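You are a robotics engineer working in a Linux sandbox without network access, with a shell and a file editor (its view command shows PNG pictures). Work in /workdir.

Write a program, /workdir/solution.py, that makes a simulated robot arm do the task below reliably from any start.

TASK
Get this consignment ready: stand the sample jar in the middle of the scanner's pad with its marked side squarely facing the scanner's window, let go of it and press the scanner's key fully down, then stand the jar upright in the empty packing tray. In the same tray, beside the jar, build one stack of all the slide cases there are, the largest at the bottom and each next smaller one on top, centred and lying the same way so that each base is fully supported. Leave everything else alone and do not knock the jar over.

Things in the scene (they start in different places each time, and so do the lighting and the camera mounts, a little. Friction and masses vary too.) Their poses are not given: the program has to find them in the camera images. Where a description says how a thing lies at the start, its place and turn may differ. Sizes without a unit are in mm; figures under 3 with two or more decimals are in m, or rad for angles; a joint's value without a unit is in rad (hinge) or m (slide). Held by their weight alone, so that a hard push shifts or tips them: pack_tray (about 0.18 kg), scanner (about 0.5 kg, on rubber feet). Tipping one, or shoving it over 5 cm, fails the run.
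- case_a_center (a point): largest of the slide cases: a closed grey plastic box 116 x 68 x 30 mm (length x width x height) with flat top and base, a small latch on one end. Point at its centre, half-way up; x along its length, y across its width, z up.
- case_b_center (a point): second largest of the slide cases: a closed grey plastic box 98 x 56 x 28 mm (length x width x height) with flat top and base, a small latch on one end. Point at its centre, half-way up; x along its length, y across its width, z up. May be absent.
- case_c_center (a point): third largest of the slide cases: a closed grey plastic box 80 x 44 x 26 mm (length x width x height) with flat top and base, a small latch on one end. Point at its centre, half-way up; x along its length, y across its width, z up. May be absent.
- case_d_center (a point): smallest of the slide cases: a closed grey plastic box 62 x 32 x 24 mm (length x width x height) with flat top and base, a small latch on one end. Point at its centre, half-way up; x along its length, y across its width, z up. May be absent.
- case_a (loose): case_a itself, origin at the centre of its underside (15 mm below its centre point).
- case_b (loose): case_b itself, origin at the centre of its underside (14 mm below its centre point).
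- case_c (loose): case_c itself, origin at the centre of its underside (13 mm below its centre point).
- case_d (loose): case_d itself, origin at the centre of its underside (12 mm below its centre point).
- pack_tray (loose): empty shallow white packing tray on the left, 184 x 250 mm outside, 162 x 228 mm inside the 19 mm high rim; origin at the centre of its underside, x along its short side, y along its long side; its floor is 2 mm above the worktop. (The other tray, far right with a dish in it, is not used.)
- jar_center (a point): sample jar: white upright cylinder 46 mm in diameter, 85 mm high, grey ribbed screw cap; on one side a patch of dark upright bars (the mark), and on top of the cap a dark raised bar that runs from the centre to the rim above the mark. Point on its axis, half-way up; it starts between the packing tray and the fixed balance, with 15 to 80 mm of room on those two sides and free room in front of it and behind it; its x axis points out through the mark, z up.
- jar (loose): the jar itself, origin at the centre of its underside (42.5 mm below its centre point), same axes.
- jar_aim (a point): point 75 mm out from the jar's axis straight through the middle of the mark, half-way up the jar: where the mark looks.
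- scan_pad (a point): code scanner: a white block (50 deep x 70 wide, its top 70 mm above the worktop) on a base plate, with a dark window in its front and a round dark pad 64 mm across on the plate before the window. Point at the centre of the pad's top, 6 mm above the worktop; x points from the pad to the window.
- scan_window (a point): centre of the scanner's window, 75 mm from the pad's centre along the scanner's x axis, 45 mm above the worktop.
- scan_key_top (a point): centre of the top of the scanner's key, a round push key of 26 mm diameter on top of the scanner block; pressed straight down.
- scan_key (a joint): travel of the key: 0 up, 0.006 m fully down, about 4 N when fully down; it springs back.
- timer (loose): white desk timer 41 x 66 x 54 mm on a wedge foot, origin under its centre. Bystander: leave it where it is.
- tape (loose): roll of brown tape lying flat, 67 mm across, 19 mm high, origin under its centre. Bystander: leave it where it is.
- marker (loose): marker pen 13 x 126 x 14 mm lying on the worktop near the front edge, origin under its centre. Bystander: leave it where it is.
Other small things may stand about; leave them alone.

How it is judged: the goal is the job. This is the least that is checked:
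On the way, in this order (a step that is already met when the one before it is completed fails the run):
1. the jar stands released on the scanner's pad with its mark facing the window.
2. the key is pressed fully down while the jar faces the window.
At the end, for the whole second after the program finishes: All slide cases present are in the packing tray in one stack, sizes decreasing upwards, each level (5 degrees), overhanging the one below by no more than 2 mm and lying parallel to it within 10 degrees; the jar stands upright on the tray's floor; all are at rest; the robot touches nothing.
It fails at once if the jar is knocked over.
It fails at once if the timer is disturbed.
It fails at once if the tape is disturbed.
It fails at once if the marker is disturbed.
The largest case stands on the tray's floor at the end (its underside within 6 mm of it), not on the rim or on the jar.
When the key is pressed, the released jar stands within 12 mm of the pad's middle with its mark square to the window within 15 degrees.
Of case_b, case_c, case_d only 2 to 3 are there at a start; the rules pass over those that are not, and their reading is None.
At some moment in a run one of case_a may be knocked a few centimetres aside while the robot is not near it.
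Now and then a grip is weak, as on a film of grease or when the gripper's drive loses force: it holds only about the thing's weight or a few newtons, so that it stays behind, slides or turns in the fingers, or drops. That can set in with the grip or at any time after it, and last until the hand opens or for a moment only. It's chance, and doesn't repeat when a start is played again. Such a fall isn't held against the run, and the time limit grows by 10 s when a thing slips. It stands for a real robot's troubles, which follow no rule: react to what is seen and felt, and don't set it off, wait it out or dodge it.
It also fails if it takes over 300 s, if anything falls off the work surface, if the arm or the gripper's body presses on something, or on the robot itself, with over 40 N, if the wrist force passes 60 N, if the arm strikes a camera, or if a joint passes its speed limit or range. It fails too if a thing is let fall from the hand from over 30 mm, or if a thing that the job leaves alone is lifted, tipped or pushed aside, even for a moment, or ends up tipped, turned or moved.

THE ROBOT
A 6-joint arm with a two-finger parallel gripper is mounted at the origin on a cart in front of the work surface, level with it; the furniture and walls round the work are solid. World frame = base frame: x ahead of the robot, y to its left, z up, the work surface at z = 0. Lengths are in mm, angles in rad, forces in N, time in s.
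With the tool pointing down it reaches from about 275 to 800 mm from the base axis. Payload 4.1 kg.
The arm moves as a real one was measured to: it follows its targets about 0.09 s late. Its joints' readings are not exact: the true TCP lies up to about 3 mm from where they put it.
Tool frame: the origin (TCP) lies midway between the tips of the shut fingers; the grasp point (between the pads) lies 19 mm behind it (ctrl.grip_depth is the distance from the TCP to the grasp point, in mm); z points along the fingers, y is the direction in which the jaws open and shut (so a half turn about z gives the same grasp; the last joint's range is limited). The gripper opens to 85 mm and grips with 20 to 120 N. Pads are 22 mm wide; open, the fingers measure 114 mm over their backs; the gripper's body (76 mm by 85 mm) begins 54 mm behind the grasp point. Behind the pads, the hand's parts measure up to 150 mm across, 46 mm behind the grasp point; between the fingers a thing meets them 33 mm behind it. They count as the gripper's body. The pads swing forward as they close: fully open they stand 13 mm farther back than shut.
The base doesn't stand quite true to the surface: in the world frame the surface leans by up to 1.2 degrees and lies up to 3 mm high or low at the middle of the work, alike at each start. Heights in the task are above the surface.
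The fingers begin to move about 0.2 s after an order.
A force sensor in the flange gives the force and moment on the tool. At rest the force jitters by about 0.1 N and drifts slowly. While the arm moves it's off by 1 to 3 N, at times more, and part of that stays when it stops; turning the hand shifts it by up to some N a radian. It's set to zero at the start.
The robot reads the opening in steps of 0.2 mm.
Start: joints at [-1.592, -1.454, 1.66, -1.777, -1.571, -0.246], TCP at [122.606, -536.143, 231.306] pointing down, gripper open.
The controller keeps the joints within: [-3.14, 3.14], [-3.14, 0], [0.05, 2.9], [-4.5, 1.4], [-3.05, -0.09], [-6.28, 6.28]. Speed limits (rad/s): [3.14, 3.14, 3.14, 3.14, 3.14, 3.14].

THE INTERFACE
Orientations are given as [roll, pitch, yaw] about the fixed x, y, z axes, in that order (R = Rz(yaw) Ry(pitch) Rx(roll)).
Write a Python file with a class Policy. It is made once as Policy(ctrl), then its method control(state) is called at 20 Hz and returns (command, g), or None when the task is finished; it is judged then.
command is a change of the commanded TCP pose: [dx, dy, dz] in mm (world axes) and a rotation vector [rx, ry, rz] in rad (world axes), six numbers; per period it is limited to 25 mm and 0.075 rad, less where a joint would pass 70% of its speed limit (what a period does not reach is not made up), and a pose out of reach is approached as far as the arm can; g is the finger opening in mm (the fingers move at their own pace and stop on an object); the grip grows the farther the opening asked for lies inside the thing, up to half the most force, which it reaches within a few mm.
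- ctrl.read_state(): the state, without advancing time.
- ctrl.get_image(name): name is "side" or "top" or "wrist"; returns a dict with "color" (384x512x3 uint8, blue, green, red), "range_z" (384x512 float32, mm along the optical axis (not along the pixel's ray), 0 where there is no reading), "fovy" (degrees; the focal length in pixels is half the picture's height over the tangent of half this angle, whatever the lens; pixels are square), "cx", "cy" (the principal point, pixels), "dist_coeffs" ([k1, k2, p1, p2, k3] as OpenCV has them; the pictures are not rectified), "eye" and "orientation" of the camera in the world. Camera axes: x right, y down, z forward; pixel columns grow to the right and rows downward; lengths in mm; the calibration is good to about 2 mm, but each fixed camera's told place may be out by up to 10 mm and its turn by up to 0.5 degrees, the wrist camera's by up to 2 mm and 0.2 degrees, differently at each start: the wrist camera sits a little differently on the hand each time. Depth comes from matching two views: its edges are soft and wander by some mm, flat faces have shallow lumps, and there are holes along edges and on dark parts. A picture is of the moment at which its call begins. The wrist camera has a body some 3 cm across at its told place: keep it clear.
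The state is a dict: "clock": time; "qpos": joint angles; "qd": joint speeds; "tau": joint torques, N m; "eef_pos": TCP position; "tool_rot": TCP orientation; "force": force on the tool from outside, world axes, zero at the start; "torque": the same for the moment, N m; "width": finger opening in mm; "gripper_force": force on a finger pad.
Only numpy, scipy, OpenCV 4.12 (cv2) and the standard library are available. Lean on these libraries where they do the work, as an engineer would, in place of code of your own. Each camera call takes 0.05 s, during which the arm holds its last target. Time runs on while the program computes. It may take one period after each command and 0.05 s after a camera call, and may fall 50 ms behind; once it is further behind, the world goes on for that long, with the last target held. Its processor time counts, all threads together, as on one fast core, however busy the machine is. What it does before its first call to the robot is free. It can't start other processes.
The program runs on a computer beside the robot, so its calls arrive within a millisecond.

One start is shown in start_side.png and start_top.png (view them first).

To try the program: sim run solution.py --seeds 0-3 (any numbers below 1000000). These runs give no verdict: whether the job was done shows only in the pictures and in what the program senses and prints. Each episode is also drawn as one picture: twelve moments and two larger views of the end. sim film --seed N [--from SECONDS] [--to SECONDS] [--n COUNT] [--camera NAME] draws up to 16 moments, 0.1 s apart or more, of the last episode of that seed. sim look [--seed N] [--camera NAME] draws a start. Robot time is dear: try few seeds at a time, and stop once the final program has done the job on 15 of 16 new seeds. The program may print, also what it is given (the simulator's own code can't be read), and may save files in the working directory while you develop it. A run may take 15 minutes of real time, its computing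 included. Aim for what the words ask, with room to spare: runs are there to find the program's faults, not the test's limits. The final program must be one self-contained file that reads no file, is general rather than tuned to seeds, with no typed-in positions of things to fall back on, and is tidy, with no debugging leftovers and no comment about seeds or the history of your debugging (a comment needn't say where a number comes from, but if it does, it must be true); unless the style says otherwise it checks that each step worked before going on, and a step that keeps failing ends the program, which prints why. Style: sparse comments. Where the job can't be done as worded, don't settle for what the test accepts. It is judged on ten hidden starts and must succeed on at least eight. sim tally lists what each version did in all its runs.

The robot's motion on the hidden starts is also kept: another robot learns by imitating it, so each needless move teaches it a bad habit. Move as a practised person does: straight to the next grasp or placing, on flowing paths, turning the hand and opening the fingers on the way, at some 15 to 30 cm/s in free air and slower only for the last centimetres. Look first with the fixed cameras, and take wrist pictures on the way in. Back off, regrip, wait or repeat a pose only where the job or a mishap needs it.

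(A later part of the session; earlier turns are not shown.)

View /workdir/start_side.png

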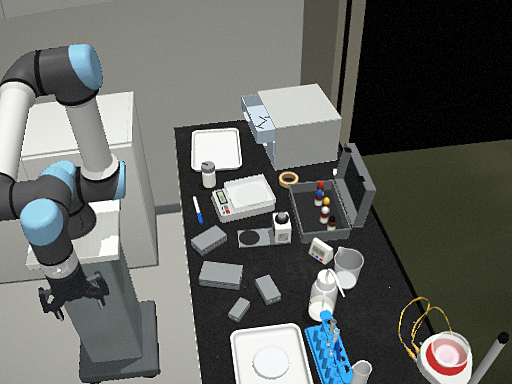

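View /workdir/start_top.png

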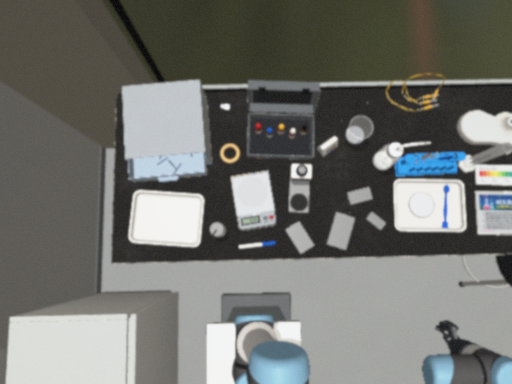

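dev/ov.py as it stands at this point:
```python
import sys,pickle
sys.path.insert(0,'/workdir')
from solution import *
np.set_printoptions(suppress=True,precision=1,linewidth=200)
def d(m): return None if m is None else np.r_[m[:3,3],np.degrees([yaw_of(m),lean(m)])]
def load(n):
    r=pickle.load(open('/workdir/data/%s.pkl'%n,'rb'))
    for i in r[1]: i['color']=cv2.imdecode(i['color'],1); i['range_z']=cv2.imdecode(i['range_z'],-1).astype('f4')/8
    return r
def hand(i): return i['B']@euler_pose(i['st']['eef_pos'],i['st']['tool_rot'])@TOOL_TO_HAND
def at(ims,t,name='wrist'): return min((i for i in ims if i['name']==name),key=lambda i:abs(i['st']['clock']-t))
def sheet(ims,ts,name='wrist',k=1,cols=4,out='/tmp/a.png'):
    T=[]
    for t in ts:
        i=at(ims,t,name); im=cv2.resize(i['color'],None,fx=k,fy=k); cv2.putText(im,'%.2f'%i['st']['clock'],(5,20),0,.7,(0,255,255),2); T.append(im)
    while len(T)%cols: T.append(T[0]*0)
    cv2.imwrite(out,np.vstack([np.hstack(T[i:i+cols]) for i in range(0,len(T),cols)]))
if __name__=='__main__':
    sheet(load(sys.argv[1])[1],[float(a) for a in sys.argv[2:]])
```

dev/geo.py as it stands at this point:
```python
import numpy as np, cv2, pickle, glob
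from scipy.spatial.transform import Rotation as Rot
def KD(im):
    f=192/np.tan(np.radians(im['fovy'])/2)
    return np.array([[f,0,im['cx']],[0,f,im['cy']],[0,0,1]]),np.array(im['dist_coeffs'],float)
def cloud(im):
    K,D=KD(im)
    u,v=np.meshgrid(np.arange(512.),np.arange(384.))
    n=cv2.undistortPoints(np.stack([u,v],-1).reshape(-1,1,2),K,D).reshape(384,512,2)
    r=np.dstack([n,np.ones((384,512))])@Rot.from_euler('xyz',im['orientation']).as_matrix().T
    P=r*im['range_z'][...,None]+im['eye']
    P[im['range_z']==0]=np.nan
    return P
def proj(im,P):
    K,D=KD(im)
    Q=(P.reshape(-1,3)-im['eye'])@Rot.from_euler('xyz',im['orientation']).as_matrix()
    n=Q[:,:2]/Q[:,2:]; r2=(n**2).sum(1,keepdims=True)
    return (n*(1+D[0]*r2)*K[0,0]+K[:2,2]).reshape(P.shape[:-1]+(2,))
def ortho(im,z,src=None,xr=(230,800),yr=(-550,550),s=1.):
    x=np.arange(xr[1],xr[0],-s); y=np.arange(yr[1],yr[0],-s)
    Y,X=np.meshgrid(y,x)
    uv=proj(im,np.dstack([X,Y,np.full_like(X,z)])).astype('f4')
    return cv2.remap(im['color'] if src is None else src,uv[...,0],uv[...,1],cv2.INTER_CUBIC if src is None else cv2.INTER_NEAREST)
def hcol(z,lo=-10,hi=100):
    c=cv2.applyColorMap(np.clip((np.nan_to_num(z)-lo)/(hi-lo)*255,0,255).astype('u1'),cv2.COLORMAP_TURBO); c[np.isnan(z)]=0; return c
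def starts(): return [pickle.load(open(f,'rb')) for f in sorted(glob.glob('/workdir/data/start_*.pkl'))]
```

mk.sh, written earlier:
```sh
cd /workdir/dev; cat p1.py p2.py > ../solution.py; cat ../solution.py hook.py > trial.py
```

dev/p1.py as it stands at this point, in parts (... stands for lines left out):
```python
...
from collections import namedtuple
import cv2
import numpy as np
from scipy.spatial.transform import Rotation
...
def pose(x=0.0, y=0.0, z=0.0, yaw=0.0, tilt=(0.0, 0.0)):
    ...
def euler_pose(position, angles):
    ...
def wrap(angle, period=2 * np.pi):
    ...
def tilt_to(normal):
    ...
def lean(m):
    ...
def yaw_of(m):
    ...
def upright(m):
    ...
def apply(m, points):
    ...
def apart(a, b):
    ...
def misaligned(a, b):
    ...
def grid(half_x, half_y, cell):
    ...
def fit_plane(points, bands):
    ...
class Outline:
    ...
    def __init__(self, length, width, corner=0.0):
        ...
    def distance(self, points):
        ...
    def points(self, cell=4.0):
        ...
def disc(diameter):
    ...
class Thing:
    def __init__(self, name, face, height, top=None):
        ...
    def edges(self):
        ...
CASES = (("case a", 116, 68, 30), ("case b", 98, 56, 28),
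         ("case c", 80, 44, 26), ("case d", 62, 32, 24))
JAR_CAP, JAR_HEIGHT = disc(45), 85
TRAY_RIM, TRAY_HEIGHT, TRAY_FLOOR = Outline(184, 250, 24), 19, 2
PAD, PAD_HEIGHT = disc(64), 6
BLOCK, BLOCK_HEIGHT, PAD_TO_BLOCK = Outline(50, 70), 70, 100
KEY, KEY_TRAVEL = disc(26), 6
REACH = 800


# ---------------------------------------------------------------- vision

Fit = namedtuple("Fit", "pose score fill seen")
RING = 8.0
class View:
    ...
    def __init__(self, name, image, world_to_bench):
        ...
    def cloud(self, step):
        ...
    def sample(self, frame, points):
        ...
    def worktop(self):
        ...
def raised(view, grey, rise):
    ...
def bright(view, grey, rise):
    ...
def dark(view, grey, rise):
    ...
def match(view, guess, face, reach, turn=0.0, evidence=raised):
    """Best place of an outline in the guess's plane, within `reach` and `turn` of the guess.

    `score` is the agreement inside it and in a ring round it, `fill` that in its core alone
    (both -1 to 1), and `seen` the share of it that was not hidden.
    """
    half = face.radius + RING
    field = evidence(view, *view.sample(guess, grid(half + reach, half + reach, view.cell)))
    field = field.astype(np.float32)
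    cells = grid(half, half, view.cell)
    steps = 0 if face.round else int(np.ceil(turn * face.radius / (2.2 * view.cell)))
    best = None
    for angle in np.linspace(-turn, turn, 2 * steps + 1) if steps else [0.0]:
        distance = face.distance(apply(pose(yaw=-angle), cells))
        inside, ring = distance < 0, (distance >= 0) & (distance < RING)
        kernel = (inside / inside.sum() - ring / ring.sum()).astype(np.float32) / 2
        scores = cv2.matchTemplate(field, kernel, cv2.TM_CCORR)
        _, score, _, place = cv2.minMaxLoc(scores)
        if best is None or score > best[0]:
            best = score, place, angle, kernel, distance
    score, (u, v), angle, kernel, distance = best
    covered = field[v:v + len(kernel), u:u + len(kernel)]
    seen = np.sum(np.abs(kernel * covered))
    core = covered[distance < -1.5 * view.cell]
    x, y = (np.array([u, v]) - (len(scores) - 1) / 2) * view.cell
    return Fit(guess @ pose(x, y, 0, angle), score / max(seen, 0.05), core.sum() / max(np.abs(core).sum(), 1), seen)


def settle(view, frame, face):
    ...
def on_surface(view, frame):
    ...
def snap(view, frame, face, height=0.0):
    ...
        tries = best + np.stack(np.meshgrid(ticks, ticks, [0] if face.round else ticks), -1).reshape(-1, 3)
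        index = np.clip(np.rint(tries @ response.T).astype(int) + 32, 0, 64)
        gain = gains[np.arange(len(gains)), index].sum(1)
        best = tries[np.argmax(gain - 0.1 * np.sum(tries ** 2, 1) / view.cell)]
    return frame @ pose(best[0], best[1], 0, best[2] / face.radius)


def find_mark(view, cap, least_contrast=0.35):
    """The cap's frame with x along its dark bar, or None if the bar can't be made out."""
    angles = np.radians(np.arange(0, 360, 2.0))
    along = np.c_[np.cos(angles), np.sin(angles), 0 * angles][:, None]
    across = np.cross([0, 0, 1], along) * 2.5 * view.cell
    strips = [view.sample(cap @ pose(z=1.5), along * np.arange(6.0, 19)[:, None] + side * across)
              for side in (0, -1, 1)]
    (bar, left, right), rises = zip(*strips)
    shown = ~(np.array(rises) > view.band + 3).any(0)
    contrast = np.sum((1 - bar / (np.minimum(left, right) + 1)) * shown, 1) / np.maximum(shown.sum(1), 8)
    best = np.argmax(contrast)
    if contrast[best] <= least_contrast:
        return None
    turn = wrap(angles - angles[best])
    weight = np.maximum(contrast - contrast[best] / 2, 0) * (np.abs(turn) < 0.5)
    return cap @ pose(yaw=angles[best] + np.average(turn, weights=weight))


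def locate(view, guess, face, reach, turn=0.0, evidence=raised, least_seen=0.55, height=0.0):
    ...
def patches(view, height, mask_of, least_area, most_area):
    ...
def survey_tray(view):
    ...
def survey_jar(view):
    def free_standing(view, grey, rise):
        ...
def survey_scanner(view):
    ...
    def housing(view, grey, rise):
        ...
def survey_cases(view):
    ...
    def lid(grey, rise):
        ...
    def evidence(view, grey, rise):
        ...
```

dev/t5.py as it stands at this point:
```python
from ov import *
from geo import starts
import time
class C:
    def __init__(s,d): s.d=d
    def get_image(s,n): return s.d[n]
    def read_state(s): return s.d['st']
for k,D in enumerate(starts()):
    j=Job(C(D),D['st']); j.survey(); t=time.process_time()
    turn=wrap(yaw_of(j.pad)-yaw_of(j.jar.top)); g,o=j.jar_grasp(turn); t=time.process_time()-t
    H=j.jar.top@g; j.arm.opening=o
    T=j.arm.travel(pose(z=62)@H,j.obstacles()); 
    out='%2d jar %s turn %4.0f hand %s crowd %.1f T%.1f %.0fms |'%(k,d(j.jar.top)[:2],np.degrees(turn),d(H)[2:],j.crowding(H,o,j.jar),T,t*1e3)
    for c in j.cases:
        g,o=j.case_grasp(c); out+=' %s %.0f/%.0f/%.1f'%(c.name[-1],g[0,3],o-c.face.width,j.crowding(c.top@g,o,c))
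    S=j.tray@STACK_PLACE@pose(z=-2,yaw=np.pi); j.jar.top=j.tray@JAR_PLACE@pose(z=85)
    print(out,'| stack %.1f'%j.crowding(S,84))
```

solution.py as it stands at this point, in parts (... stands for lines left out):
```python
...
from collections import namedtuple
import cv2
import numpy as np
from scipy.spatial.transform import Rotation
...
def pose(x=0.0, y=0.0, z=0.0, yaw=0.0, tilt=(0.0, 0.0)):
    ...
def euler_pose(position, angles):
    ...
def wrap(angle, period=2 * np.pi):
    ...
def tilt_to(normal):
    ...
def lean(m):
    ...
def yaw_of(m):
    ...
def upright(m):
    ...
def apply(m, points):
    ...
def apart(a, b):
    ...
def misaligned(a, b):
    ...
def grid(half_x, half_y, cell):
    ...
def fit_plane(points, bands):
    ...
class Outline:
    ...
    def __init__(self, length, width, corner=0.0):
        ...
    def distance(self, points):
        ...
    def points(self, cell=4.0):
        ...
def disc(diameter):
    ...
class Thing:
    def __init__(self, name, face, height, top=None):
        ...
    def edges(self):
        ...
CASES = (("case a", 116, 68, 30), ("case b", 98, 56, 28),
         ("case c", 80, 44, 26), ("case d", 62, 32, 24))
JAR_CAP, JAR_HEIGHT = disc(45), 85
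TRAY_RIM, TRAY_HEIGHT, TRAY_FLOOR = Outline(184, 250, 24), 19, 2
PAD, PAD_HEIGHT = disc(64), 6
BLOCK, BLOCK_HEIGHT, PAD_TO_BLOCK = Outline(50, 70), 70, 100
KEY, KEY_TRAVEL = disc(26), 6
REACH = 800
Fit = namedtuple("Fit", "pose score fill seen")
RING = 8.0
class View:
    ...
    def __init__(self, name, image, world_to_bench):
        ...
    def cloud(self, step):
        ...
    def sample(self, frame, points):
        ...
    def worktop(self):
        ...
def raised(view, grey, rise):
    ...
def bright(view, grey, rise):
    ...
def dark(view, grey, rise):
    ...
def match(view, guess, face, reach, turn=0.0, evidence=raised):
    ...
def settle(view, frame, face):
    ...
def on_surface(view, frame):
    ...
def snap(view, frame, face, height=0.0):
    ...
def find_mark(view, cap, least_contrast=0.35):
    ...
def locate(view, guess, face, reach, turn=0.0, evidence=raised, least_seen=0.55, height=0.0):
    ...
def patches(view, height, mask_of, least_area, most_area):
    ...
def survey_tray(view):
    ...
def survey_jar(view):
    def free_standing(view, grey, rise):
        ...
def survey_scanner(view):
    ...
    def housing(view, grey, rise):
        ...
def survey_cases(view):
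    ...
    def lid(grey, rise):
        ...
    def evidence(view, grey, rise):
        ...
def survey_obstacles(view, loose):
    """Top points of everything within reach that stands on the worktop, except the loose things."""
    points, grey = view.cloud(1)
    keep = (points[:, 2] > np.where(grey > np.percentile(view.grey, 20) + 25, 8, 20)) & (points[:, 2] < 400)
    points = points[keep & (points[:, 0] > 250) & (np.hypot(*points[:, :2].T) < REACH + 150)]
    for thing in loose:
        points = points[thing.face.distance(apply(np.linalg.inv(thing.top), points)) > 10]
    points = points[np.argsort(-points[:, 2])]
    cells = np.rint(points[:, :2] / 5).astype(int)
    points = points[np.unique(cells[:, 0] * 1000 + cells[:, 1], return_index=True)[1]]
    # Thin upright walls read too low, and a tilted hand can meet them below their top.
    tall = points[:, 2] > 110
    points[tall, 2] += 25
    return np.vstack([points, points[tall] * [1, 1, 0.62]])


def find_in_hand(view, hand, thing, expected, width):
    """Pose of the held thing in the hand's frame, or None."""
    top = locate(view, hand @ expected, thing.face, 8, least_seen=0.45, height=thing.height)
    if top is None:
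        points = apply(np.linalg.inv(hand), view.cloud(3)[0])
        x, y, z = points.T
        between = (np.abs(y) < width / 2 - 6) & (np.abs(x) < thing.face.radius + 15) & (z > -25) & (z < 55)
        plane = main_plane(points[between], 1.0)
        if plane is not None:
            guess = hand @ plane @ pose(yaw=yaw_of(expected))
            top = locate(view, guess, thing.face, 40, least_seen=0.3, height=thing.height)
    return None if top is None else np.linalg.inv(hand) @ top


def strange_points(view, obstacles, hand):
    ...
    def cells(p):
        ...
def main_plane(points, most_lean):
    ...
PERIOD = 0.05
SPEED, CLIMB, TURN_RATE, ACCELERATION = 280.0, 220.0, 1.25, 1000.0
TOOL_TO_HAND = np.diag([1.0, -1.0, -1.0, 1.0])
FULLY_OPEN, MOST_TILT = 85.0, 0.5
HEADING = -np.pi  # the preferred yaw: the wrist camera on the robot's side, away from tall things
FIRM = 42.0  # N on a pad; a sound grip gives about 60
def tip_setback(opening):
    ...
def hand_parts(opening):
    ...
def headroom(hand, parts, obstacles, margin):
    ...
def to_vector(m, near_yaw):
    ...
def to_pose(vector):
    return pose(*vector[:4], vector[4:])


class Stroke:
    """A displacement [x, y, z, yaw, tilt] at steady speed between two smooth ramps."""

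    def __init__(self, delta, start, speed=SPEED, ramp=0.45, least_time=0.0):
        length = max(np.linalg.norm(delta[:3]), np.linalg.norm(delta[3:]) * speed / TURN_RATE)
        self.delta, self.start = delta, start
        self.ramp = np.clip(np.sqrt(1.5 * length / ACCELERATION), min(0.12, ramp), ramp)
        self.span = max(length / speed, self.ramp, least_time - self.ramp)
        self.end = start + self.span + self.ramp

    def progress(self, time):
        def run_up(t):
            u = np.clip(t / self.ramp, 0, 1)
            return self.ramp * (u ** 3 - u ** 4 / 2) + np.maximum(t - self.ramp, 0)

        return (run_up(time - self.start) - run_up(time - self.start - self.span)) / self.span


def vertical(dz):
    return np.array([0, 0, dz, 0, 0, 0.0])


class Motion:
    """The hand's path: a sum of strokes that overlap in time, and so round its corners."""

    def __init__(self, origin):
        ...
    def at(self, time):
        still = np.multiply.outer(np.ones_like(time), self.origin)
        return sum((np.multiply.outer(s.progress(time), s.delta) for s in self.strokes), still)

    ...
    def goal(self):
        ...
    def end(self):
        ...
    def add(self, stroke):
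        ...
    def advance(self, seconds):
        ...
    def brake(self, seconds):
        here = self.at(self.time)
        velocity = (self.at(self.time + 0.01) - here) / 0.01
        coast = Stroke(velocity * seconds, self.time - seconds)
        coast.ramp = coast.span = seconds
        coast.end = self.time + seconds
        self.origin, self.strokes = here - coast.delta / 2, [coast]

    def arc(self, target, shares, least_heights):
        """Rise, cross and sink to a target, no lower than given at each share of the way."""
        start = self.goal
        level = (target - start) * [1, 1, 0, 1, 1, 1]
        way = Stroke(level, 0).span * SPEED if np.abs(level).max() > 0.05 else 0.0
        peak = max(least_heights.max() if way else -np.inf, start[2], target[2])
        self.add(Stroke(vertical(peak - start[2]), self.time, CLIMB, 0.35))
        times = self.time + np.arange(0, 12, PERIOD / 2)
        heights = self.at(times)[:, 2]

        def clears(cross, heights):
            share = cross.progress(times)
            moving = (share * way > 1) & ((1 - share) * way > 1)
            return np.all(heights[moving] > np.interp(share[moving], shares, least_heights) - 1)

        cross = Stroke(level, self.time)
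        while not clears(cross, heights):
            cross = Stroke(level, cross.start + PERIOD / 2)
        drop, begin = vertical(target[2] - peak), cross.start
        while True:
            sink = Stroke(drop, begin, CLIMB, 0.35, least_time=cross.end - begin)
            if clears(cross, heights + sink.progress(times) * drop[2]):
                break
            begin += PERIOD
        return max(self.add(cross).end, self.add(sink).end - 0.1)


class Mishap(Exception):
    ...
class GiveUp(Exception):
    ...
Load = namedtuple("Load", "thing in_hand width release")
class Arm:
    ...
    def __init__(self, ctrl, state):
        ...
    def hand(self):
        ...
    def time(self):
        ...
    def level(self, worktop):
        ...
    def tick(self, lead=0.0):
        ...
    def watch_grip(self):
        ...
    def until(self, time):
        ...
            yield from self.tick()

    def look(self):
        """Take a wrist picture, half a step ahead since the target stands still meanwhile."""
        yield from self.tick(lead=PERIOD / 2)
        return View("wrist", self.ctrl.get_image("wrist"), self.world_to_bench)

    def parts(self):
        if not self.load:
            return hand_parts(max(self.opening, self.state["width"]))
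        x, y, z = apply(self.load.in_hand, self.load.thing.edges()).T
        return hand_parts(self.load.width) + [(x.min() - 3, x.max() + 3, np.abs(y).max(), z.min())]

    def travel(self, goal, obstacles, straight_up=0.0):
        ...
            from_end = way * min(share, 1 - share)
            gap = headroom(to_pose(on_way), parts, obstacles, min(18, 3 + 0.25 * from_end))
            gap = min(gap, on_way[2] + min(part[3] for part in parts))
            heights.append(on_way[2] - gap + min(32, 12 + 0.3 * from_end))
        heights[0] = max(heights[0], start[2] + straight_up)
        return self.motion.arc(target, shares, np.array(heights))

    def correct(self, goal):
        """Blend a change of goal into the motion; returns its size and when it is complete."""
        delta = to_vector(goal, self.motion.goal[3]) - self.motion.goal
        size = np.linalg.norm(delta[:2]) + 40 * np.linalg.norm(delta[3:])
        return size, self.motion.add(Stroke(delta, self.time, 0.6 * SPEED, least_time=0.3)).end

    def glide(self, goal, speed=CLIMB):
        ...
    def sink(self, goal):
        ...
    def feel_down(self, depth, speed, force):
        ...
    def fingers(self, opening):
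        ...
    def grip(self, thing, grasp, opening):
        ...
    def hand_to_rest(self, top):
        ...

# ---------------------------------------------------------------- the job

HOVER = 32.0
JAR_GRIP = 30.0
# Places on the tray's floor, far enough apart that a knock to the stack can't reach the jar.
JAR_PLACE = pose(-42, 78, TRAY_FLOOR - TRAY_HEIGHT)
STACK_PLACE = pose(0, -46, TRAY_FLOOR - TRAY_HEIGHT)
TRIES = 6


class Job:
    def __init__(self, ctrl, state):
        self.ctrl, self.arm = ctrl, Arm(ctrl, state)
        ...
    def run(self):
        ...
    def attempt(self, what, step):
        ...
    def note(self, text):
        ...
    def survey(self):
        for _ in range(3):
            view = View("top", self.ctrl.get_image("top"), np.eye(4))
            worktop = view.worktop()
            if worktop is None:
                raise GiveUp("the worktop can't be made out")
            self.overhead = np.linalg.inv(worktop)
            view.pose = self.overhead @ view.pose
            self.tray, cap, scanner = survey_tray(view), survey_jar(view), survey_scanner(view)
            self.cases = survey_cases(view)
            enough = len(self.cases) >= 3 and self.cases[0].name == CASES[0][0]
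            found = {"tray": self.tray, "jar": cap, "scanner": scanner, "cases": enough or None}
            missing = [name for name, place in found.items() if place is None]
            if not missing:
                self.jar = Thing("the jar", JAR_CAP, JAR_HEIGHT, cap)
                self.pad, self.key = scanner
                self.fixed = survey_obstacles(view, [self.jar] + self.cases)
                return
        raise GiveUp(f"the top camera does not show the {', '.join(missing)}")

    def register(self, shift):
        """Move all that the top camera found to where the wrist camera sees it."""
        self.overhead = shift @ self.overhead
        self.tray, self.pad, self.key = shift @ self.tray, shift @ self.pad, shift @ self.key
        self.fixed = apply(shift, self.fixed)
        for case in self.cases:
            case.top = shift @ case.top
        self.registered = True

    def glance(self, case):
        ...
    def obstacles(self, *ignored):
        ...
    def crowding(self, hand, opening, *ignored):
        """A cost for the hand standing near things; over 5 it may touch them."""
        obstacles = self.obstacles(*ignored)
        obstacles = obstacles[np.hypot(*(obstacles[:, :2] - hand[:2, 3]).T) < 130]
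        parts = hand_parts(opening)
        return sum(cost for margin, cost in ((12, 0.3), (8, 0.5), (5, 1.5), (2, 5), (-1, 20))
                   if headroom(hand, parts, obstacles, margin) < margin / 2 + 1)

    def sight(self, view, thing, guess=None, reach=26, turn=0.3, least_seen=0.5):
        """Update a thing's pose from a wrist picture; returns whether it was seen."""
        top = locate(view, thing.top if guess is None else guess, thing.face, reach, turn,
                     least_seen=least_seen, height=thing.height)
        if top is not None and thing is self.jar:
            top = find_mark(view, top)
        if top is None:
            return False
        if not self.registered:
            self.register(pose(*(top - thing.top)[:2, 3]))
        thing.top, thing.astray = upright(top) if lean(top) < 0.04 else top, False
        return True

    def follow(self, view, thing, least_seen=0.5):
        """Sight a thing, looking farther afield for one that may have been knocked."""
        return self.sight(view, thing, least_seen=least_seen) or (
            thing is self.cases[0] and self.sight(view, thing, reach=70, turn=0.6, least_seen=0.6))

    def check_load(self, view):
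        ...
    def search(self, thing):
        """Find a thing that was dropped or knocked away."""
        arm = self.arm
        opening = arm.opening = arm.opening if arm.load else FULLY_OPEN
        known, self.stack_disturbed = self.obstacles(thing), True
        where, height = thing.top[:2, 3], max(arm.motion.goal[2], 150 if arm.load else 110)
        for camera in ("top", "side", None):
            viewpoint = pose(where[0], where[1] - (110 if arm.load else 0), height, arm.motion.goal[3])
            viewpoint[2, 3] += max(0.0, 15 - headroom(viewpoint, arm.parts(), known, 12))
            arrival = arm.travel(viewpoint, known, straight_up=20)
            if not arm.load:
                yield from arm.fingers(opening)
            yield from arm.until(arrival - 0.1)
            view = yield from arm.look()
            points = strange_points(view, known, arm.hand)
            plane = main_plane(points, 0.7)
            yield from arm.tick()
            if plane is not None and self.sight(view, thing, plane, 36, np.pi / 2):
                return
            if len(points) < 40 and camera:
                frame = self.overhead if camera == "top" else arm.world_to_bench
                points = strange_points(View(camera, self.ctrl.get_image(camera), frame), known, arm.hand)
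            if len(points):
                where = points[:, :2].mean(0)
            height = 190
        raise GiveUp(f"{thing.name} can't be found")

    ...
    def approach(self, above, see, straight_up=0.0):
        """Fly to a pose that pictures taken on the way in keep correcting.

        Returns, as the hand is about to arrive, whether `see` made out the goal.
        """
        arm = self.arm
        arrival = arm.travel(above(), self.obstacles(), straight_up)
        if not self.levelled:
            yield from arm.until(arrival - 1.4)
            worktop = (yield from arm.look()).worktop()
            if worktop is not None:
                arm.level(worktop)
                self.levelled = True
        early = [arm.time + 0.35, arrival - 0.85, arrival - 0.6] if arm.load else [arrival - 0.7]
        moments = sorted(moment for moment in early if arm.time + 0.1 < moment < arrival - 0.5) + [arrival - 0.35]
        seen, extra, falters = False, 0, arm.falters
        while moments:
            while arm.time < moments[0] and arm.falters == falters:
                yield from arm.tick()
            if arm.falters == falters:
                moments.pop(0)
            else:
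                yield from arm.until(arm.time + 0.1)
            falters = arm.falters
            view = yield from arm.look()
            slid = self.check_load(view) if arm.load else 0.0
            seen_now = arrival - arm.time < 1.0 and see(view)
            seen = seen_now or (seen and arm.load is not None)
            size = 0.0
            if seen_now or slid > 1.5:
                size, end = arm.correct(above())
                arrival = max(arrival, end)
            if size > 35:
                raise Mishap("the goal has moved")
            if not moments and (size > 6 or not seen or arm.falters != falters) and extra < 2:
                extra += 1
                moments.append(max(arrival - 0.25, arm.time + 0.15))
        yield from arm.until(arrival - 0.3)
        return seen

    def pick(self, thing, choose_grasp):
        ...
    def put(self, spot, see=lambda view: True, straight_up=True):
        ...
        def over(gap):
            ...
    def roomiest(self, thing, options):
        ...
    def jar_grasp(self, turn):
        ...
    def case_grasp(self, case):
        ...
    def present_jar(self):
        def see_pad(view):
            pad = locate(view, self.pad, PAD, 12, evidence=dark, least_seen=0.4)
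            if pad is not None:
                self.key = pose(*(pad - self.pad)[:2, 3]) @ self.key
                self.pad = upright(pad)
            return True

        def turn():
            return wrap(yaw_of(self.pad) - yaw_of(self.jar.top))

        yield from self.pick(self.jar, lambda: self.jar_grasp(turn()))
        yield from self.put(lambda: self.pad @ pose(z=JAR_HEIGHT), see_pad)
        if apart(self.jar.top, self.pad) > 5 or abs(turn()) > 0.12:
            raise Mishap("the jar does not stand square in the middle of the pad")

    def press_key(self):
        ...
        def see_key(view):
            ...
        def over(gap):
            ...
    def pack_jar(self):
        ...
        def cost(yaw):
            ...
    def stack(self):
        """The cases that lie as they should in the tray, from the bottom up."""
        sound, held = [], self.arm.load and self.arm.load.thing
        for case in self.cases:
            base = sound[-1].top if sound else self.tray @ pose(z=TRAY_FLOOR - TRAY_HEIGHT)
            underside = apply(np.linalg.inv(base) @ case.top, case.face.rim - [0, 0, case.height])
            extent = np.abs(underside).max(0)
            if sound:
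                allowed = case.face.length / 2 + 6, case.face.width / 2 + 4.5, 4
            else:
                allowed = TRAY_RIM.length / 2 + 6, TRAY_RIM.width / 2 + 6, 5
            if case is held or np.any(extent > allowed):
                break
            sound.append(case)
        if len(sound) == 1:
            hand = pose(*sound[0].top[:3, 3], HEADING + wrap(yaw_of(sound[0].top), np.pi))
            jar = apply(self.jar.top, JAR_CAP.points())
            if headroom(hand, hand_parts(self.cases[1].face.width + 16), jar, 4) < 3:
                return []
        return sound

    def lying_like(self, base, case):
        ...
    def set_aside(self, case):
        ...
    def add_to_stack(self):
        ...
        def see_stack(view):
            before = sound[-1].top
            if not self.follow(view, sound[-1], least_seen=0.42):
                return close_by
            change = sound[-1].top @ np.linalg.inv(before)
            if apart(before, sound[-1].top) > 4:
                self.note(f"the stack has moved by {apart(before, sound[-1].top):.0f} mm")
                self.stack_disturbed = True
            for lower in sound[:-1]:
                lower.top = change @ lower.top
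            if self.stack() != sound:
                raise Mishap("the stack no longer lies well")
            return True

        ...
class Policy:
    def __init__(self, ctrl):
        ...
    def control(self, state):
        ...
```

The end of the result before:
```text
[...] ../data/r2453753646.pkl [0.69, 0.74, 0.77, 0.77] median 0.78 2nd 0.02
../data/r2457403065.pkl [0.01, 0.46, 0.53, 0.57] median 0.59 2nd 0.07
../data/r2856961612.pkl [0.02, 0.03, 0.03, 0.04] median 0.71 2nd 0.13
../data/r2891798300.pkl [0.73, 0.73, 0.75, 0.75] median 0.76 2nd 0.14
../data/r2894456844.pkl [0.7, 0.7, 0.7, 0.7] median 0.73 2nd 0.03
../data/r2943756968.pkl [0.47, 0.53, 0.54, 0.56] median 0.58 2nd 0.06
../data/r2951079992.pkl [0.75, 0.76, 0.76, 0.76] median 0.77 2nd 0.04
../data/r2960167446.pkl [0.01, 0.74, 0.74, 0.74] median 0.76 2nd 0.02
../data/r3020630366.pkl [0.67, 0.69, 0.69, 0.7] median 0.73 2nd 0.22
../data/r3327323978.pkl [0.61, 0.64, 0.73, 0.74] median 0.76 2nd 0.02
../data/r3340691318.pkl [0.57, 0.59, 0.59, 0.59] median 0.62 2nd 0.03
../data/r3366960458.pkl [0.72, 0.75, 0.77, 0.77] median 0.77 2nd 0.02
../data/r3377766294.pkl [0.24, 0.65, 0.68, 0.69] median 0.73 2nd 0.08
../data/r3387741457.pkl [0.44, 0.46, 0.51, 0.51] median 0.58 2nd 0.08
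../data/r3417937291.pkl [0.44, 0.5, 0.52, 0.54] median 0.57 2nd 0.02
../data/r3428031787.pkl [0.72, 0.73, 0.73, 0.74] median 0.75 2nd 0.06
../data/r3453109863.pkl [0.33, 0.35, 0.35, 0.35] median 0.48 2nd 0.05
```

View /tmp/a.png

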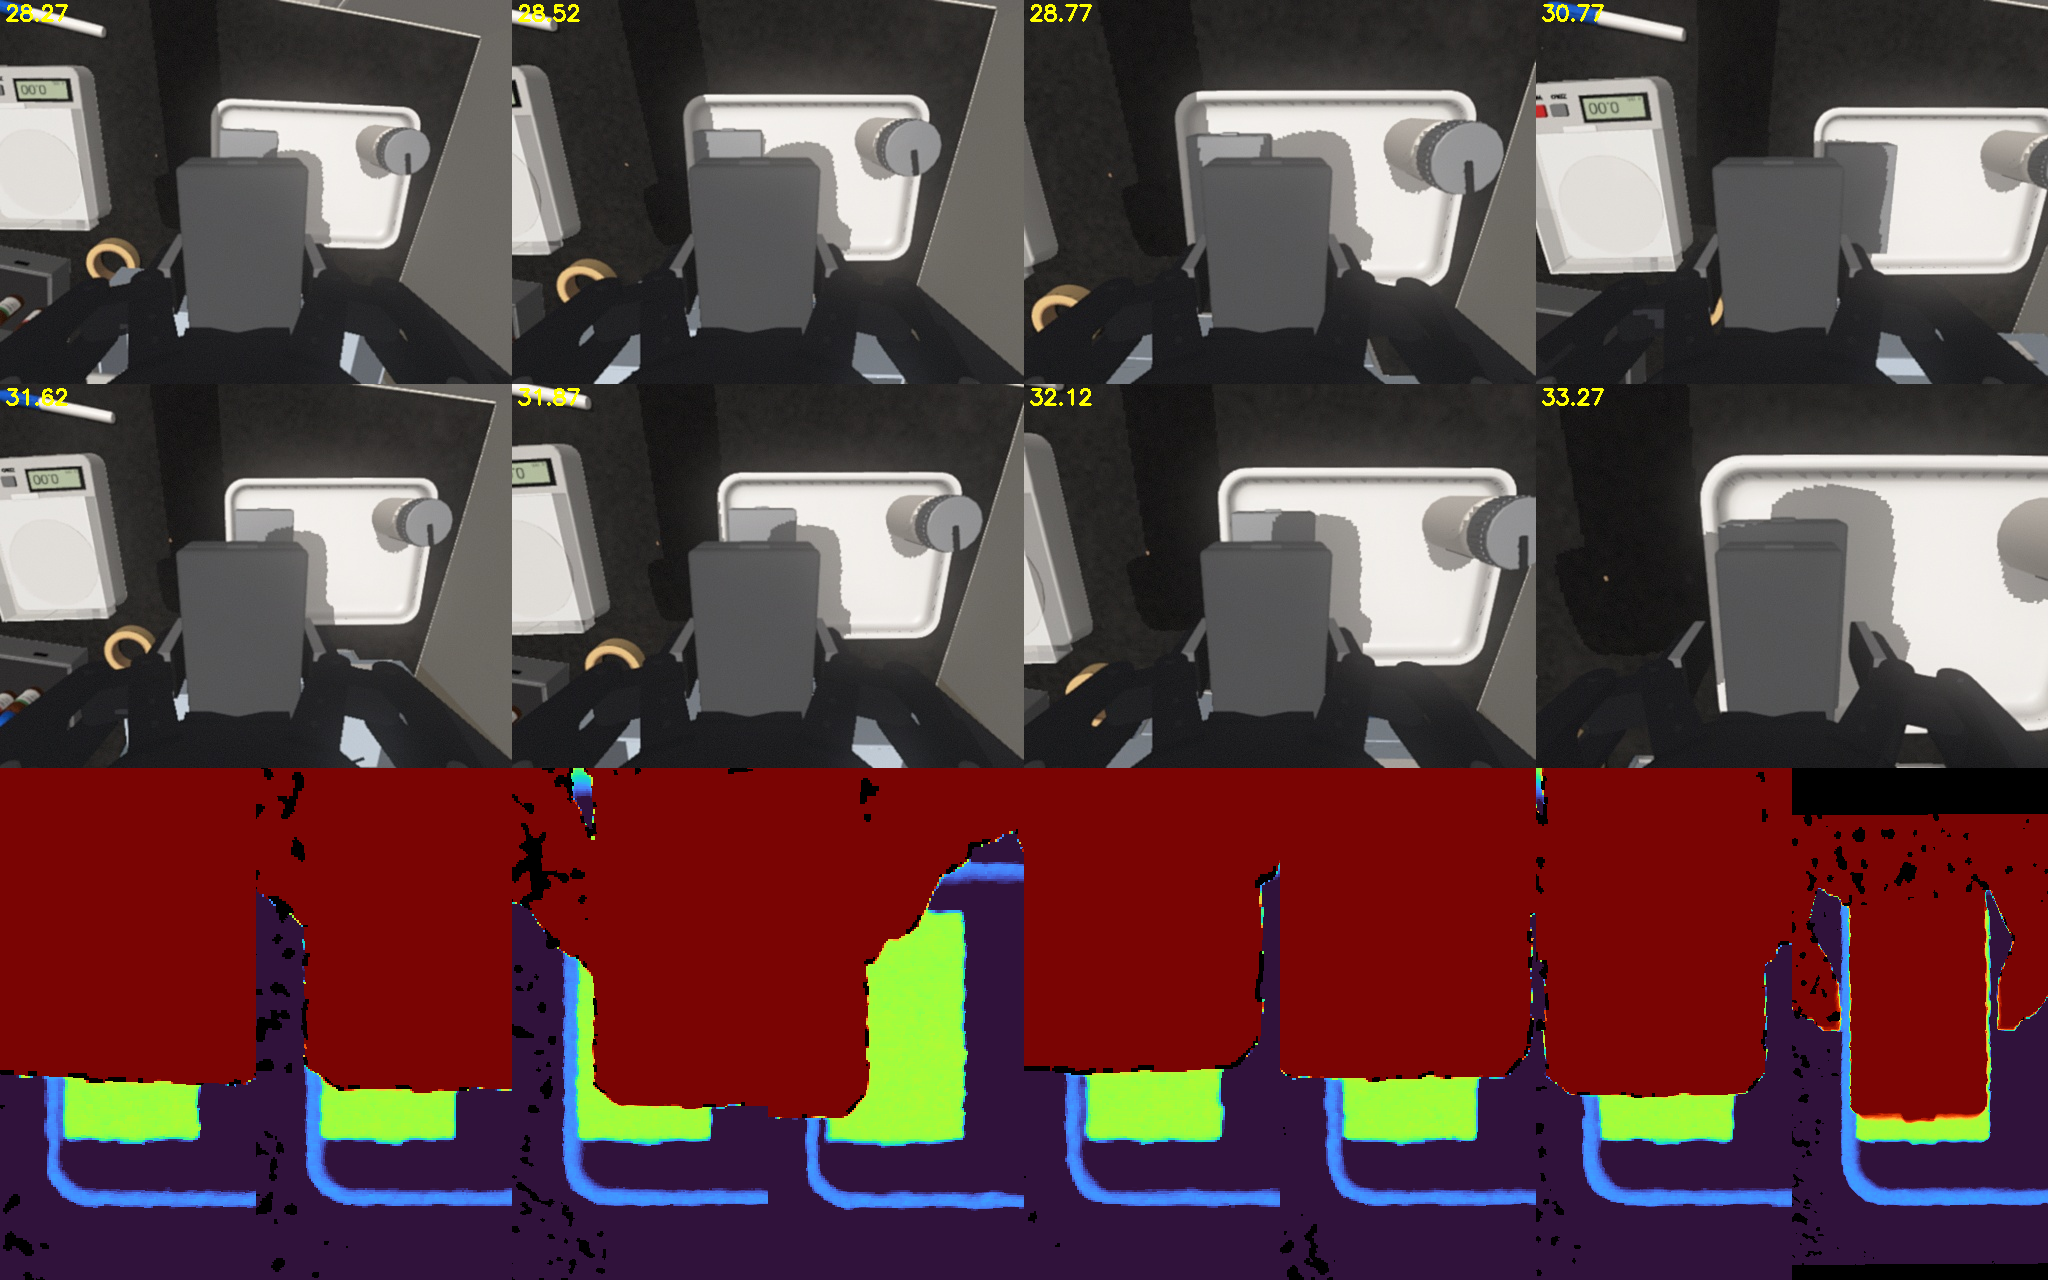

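```bash
cd /workdir/dev; python3 - <<'E'
from ov import *
from geo import starts
im=np.zeros((700,1800,3),'u1')
for D in starts()[:8]:
  for n,col in (('side',(255,255,0)),('top',(0,255,255))):
    v=View(n,D[n],np.eye(4)); v.pose=np.linalg.inv(v.worktop())@v.pose; P=v.cloud(1)[0]
    for k,(a,b) in enumerate(((150,205),(240,280),(320,380))):
        Q=P[(P[:,1]>a)&(P[:,1]<b)&(P[:,0]>580)&(P[:,0]<760)]; im[(660-Q[:,2]*3).astype(int).clip(0,699),((Q[:,0]-580)*3+k*600).astype(int)]=col
for n in ('r2375971947','r2856961612'):
  for i in load(n)[1]:
    if i['name']=='wrist' and i['st']['clock']<8:
        P=View('wrist',i,i['B']).cloud(2)[0]; Q=P[(P[:,1]>240)&(P[:,1]<280)&(P[:,0]>580)&(P[:,0]<760)]; im[(660-Q[:,2]*3).astype(int).clip(0,699),((Q[:,0]-580)*3+600).astype(int)]=(255,0,255)
im[:,::60]=(0,0,200); im[660::-60]=(0,0,200)
cv2.imwrite('/tmp/a.png',im)
E
```

View /tmp/a.png

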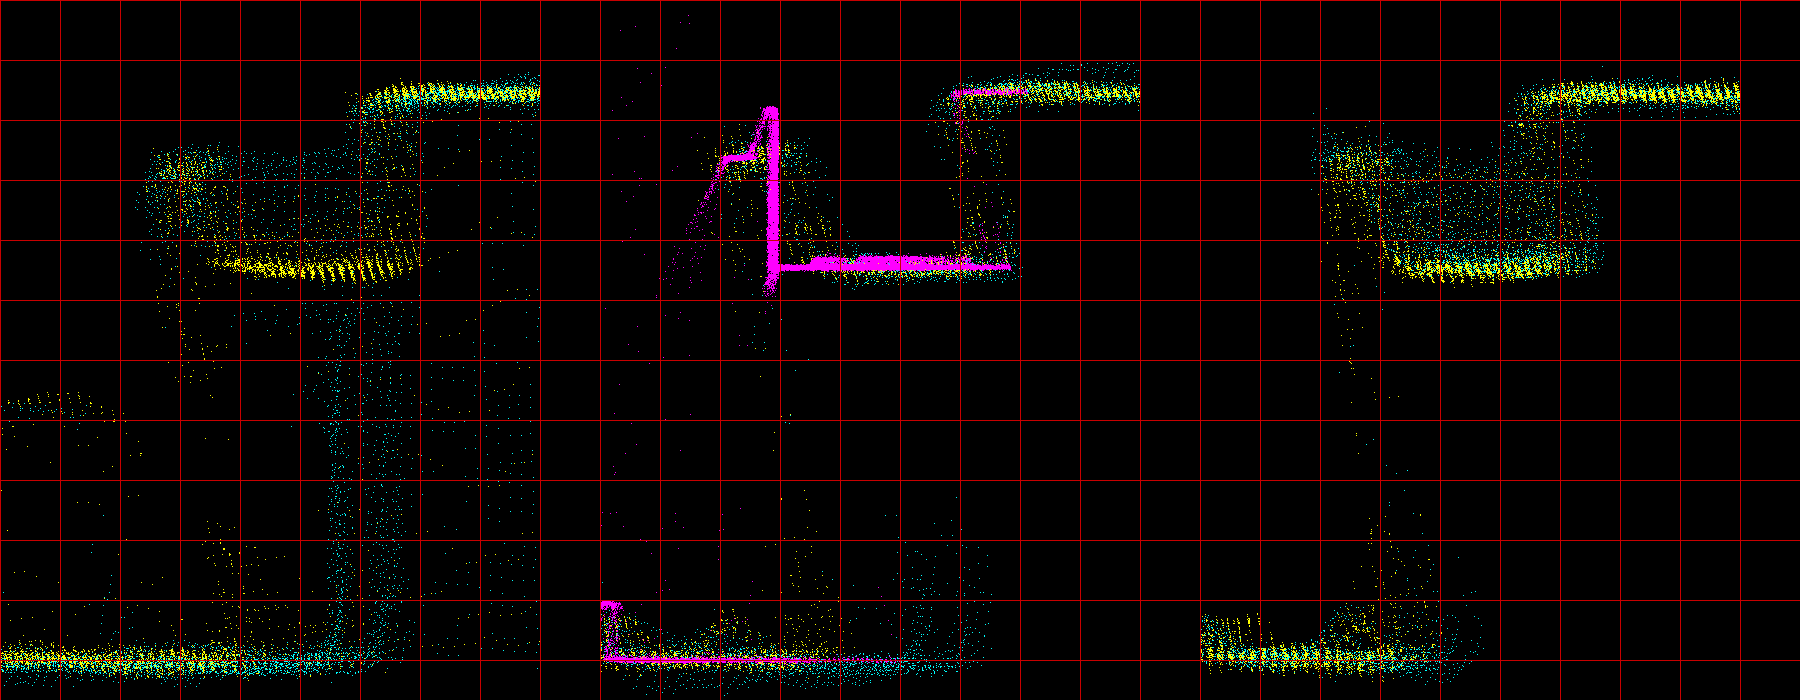

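```bash
cd /workdir/dev; cat > ed.py <<'E'
class F:
    def __init__(s,p): s.p=p; s.s=open(p).read()
    def rep(s,a,b):
        assert s.s.count(a)==1,(s.s.count(a),a)
        s.s=s.s.replace(a,b)
    def cut(s,a,b,new):
        i=s.s.index(a); j=s.s.index(b,i); s.s=s.s[:i]+new+s.s[j:]
    def save(s): open(s.p,'w').write(s.s)
E
python3 - <<'E'
from ed import F
f=F('p1.py')
f.cut("        distance = face.distance(apply(pose(yaw=-angle), cells))","    core = covered",'''        distance = face.distance(apply(pose(yaw=-angle), cells))
        kernel = np.where(distance < 0, 1, -0.7 * (distance < RING)).astype(np.float32)
        scores = cv2.matchTemplate(field, kernel, cv2.TM_CCORR)
        _, score, _, place = cv2.minMaxLoc(scores)
        if best is None or score > best[0]:
            best = score, place, angle, distance
    _, (u, v), angle, distance = best
    covered = field[v:v + len(cells), u:u + len(cells)]
    inside, ring = covered[distance < 0], covered[(distance >= 0) & (distance < RING)]
    score = (inside.mean() - ring.mean()) / 2
    seen = (np.abs(inside).mean() + np.abs(ring).mean()) / 2
''')
f.rep("least_contrast=0.35","least_contrast=0.22")
f.save()
f=F('p2.py')
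f.rep("def __init__(self, delta, start, speed=SPEED, ramp=0.45, least_time=0.0):\n        length = max(np.linalg.norm(delta[:3]), np.linalg.norm(delta[3:]) * speed / TURN_RATE)\n        self.delta, self.start = delta, start",
"def __init__(self, delta, start, speed=SPEED, ramp=0.45, least_time=0.0, bow=np.zeros(6)):\n        length = np.hypot(np.linalg.norm(delta[:3]), 2.5 * np.linalg.norm(bow))\n        length = max(length, np.linalg.norm(delta[3:]) * speed / TURN_RATE)\n        self.delta, self.start, self.bow = delta, start, bow")
f.rep('''/ self.span

''','''/ self.span

    def offset(self, share):
        return np.multiply.outer(share, self.delta) + np.multiply.outer(np.sin(np.pi * share), self.bow)

''')
f.rep("np.multiply.outer(s.progress(time), s.delta) for","s.offset(s.progress(time)) for")
f.rep("def arc(self, target, shares, least_heights):","def arc(self, target, bow, shares, least_heights):")
f.rep("cross = Stroke(level, self.time)","cross = Stroke(level, self.time, bow=bow)")
f.rep("Stroke(level, cross.start + PERIOD / 2)","Stroke(level, cross.start + PERIOD / 2, bow=bow)")
f.cut("    def parts(self):","    def correct(",'''    def clearance(self, hand, obstacles, eaves, margin):
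        """Headroom of the hand and its load. The load is low enough to pass under `eaves`."""
        parts = hand_parts(self.load.width if self.load else max(self.opening, self.state["width"]))
        gap = headroom(hand, parts, eaves, margin)
        if self.load:
            x, y, z = apply(self.load.in_hand, self.load.thing.edges()).T
            parts.append((x.min() - 3, x.max() + 3, np.abs(y).max(), z.min()))
        return min(gap, headroom(hand, parts, obstacles, margin), hand[2, 3] + min(part[3] for part in parts))

    def travel(self, goal, obstacles, eaves, straight_up=0.0):
        """Set off for a pose on an arc over the obstacles; returns the time of arrival."""
        start = self.motion.goal
        target = to_vector(goal, start[3])
        way = np.linalg.norm((target - start)[:2]) + 60 * np.linalg.norm((target - start)[3:])
        low, high = np.minimum(start, target)[:2] - 150, np.maximum(start, target)[:2] + 115
        obstacles = obstacles[np.all((obstacles[:, :2] > low) & (obstacles[:, :2] < high), 1)]
        shares = np.linspace(0, 1, int(way / 15) + 2)
        routes = []
        for inward in (0, 40, 80):
            bow = np.array([-inward, 0, 0, 0, 0, 0.0])
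            heights = []
            for share, on_way in zip(shares, start + Stroke(target - start, 0, bow=bow).offset(shares)):
                from_end = way * min(share, 1 - share)
                gap = self.clearance(to_pose(on_way), obstacles, eaves, min(18, 3 + 0.2 * from_end))
                heights.append(on_way[2] - gap + min(32, 12 + 0.3 * from_end))
            heights[0] = max(heights[0], start[2] + straight_up)
            routes.append((max(heights) + inward / 2, bow, np.array(heights)))
            # Only something tall is worth going round, on the robot's side, rather than over.
            if max(heights) < TALL + 65 or way < 200:
                break
        _, bow, heights = min(routes, key=lambda route: route[0])
        return self.motion.arc(target, bow, shares, heights)

''')
f.rep("tall = points[:, 2] > 110","tall = points[:, 2] > TALL")
f.rep("                self.fixed = survey_obstacles(view, [self.jar] + self.cases)\n","""                fixed = survey_obstacles(view, [self.jar] + self.cases)
                over_tray = TRAY_RIM.distance(apply(np.linalg.inv(self.tray), fixed)) < 45
                overhanging = over_tray & (fixed[:, 2] > 70)
                self.fixed, self.eaves = fixed[~overhanging], fixed[overhanging]
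""")
f.rep("self.fixed = apply(shift, self.fixed)","self.fixed, self.eaves = apply(shift, self.fixed), apply(shift, self.eaves)")
f.rep("        obstacles = self.obstacles(*ignored)\n","        obstacles = np.vstack([self.obstacles(*ignored), self.eaves])\n")
f.rep("known, self.stack_disturbed = self.obstacles(thing), True","obstacles, self.stack_disturbed = self.obstacles(thing), True\n        known = np.vstack([obstacles, self.eaves])")
f.rep("15 - headroom(viewpoint, arm.parts(), known, 12)","15 - arm.clearance(viewpoint, obstacles, self.eaves, 12)")
f.rep("arm.travel(viewpoint, known, straight_up=20)","arm.travel(viewpoint, obstacles, self.eaves, straight_up=20)")
f.rep("self.obstacles(), straight_up)","self.obstacles(), self.eaves, straight_up)")
f.rep('''        if top is not None and thing is self.jar:
            top = find_mark(view, top)
        if top is None:
            return False
''','''        if top is None:
            return False
        marked = find_mark(view, top) if thing is self.jar else None
        if marked is not None:
            top = marked
''')
f.rep("thing is self.cases[0] and self.sight(view, thing, reach=70, turn=0.6, least_seen=0.6))","knockable and self.sight(view, thing, reach=70, turn=0.6, least_seen=least_seen))")
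f.rep('''        return self.sight(view, thing, least_seen=least_seen) or (''','''        knockable = thing is self.cases[0] or thing in self.stack()
        return self.sight(view, thing, least_seen=least_seen) or (''')
f.rep("arrival - 0.85, arrival - 0.6]","arrival - 0.75, arrival - 0.55]")
f.rep("if size > 35:","if size > 35 and not arm.load:")
f.rep("least_seen=0.42","least_seen=0.28")
f.rep("STACK_PLACE = pose(0, -46,","STACK_PLACE = pose(-8, -46,")
f.rep('''        yield from self.put(lambda: self.pad @ pose(z=JAR_HEIGHT), see_pad)
        if apart''','''        view = yield from self.put(lambda: self.pad @ pose(z=JAR_HEIGHT), see_pad)
        if find_mark(view, self.jar.top) is None:
            raise Mishap("the jar's mark can't be made out")
        if apart''')
f.cut("        if len(sound) == 1:","        return sound",'''        if 0 < len(sound) < len(self.cases):
            hand = pose(*sound[-1].top[:3, 3], HEADING + wrap(yaw_of(sound[-1].top), np.pi))
            neighbours = np.vstack([apply(self.jar.top, JAR_CAP.points()), self.eaves])
            if headroom(hand, hand_parts(self.cases[len(sound)].face.width + 16), neighbours, 4) < 3:
                return []
''')
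f.rep('''from the bottom up."""''','''from the bottom up; none if the hand can't add to them."""''')
f.save()
f=F('p1.py'); f.rep("REACH = 800","REACH, TALL = 800, 110"); f.save()
f=F('t5.py'); f.rep("j.obstacles())","j.obstacles(),j.eaves)"); f.save()
E
sh mk.sh; python3 t5.py | cut -c1-200 | awk 'NR%4==2'; python3 - <<'E'
from geo import starts
import p1,numpy as np
from p1 import *
M=p1.match; L=[]
def m(*a,**k):
    r=M(*a,**k); L.append((a[2].length,r)); return r
p1.match=m
tc=[];fc=[];o=[]
for s in starts():
  for n in ('top','top2'):
    v=View('top',s[n],np.eye(4)); v.pose=np.linalg.inv(v.worktop())@v.pose
    L.clear(); cs=survey_cases(v)
    for l,r in L:
        (tc if any(c.face.length==l and apart(c.top,r.pose)<8 for c in cs) else fc).append((round(r.score*r.seen,2),l,round(r.fill,2),min(apart(c.top,r.pose) for c in cs)<20))
    L.clear(); survey_tray(v); t=sorted(r.score for l,r in L if r.pose[1,3]>0)
    L.clear(); survey_jar(v); j=sorted((r.score*r.seen,r.score) for l,r in L)
    L.clear(); survey_scanner(v); b=max(r.score for l,r in L)
    o.append((t[-1],j[-1][1],j[-1][0],j[-2][0] if len(j)>1 else 0,b))
print(sorted(tc)[:8]); print(sorted(x for x in fc if not x[3])[-5:]); print(sorted(x for x in fc if x[3])[-5:]); print(np.min(o,0),np.max(o,0))
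E
```

```text
 1 jar [449.   84.8] turn  -74 hand [  55.  -137.1    0. ] crowd 0.0 T3.0 29ms | a 0/16/0.0 b 0/16/0.0 d 0/16/0.0 | stack 0.0
 5 jar [601.2 162.5] turn  -41 hand [  55.  -152.1   17.2] crowd 0.0 T3.5 83ms | a 0/16/0.0 b 0/16/0.3 c 0/16/0.0 | stack 0.3
 9 jar [467.8 101.2] turn   63 hand [ 55.  147.9   0. ] crowd 0.0 T3.0 29ms | a 0/16/0.0 b 0/16/0.0 c 0/16/0.3 d 0/16/0.3 | stack 0.3
13 jar [465.  120.5] turn  -33 hand [  55.  -167.1    0. ] crowd 0.0 T3.1 17ms | a 0/16/0.0 b 0/16/0.0 d 0/16/0.0 | stack 0.8
17 jar [506.8 127.5] turn  106 hand [ 55.  132.9   0. ] crowd 0.0 T3.2 17ms | a 0/16/0.0 b 0/16/0.0 d 0/16/0.0 | stack 0.8
21 jar [453.8 133. ] turn -112 hand [  55.  -122.1    0. ] crowd 0.0 T3.1 17ms | a 0/16/0.0 b 0/16/0.0 c 0/16/0.0 d 0/16/0.0 | stack 0.3
[(np.float32(0.74), 62, np.float32(1.0), np.True_), (np.float32(0.76), 62, np.float32(1.0), np.True_), (np.float32(0.77), 62, np.float32(1.0), np.True_), (np.float32(0.78), 98, np.float32(1.0), np.True_), (np.float32(0.79), 62, np.float32(1.0), np.True_), (np.float32(0.79), 80, np.float32(1.0), np.True_), (np.float32(0.79), 98, np.float32(1.0), np.True_), (np.float32(0.8), 62, np.float32(1.0), np.True_)]
[(np.float32(0.53), 116, np.float32(0.97), np.False_), (np.float32(0.53), 116, np.float32(0.98), np.False_), (np.float32(0.54), 98, np.float32(0.68), np.False_), (np.float32(0.56), 80, np.float32(0.84), np.False_), (np.float32(0.58), 80, np.float32(0.87), np.False_)]
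[(np.float32(0.73), 116, np.float32(0.79), np.True_), (np.float32(0.74), 116, np.float32(0.79), np.True_), (np.float32(0.74), 116, np.float32(0.79), np.True_), (np.float32(0.74), 116, np.float32(0.8), np.True_), (np.float32(0.74), 116, np.float32(0.81), np.True_)]
[0.7595813  0.8227187  0.7211979  0.49700338 0.7478059 ] [0.95709044 0.9684172  0.8808597  0.6488013  0.8994117 ]
```

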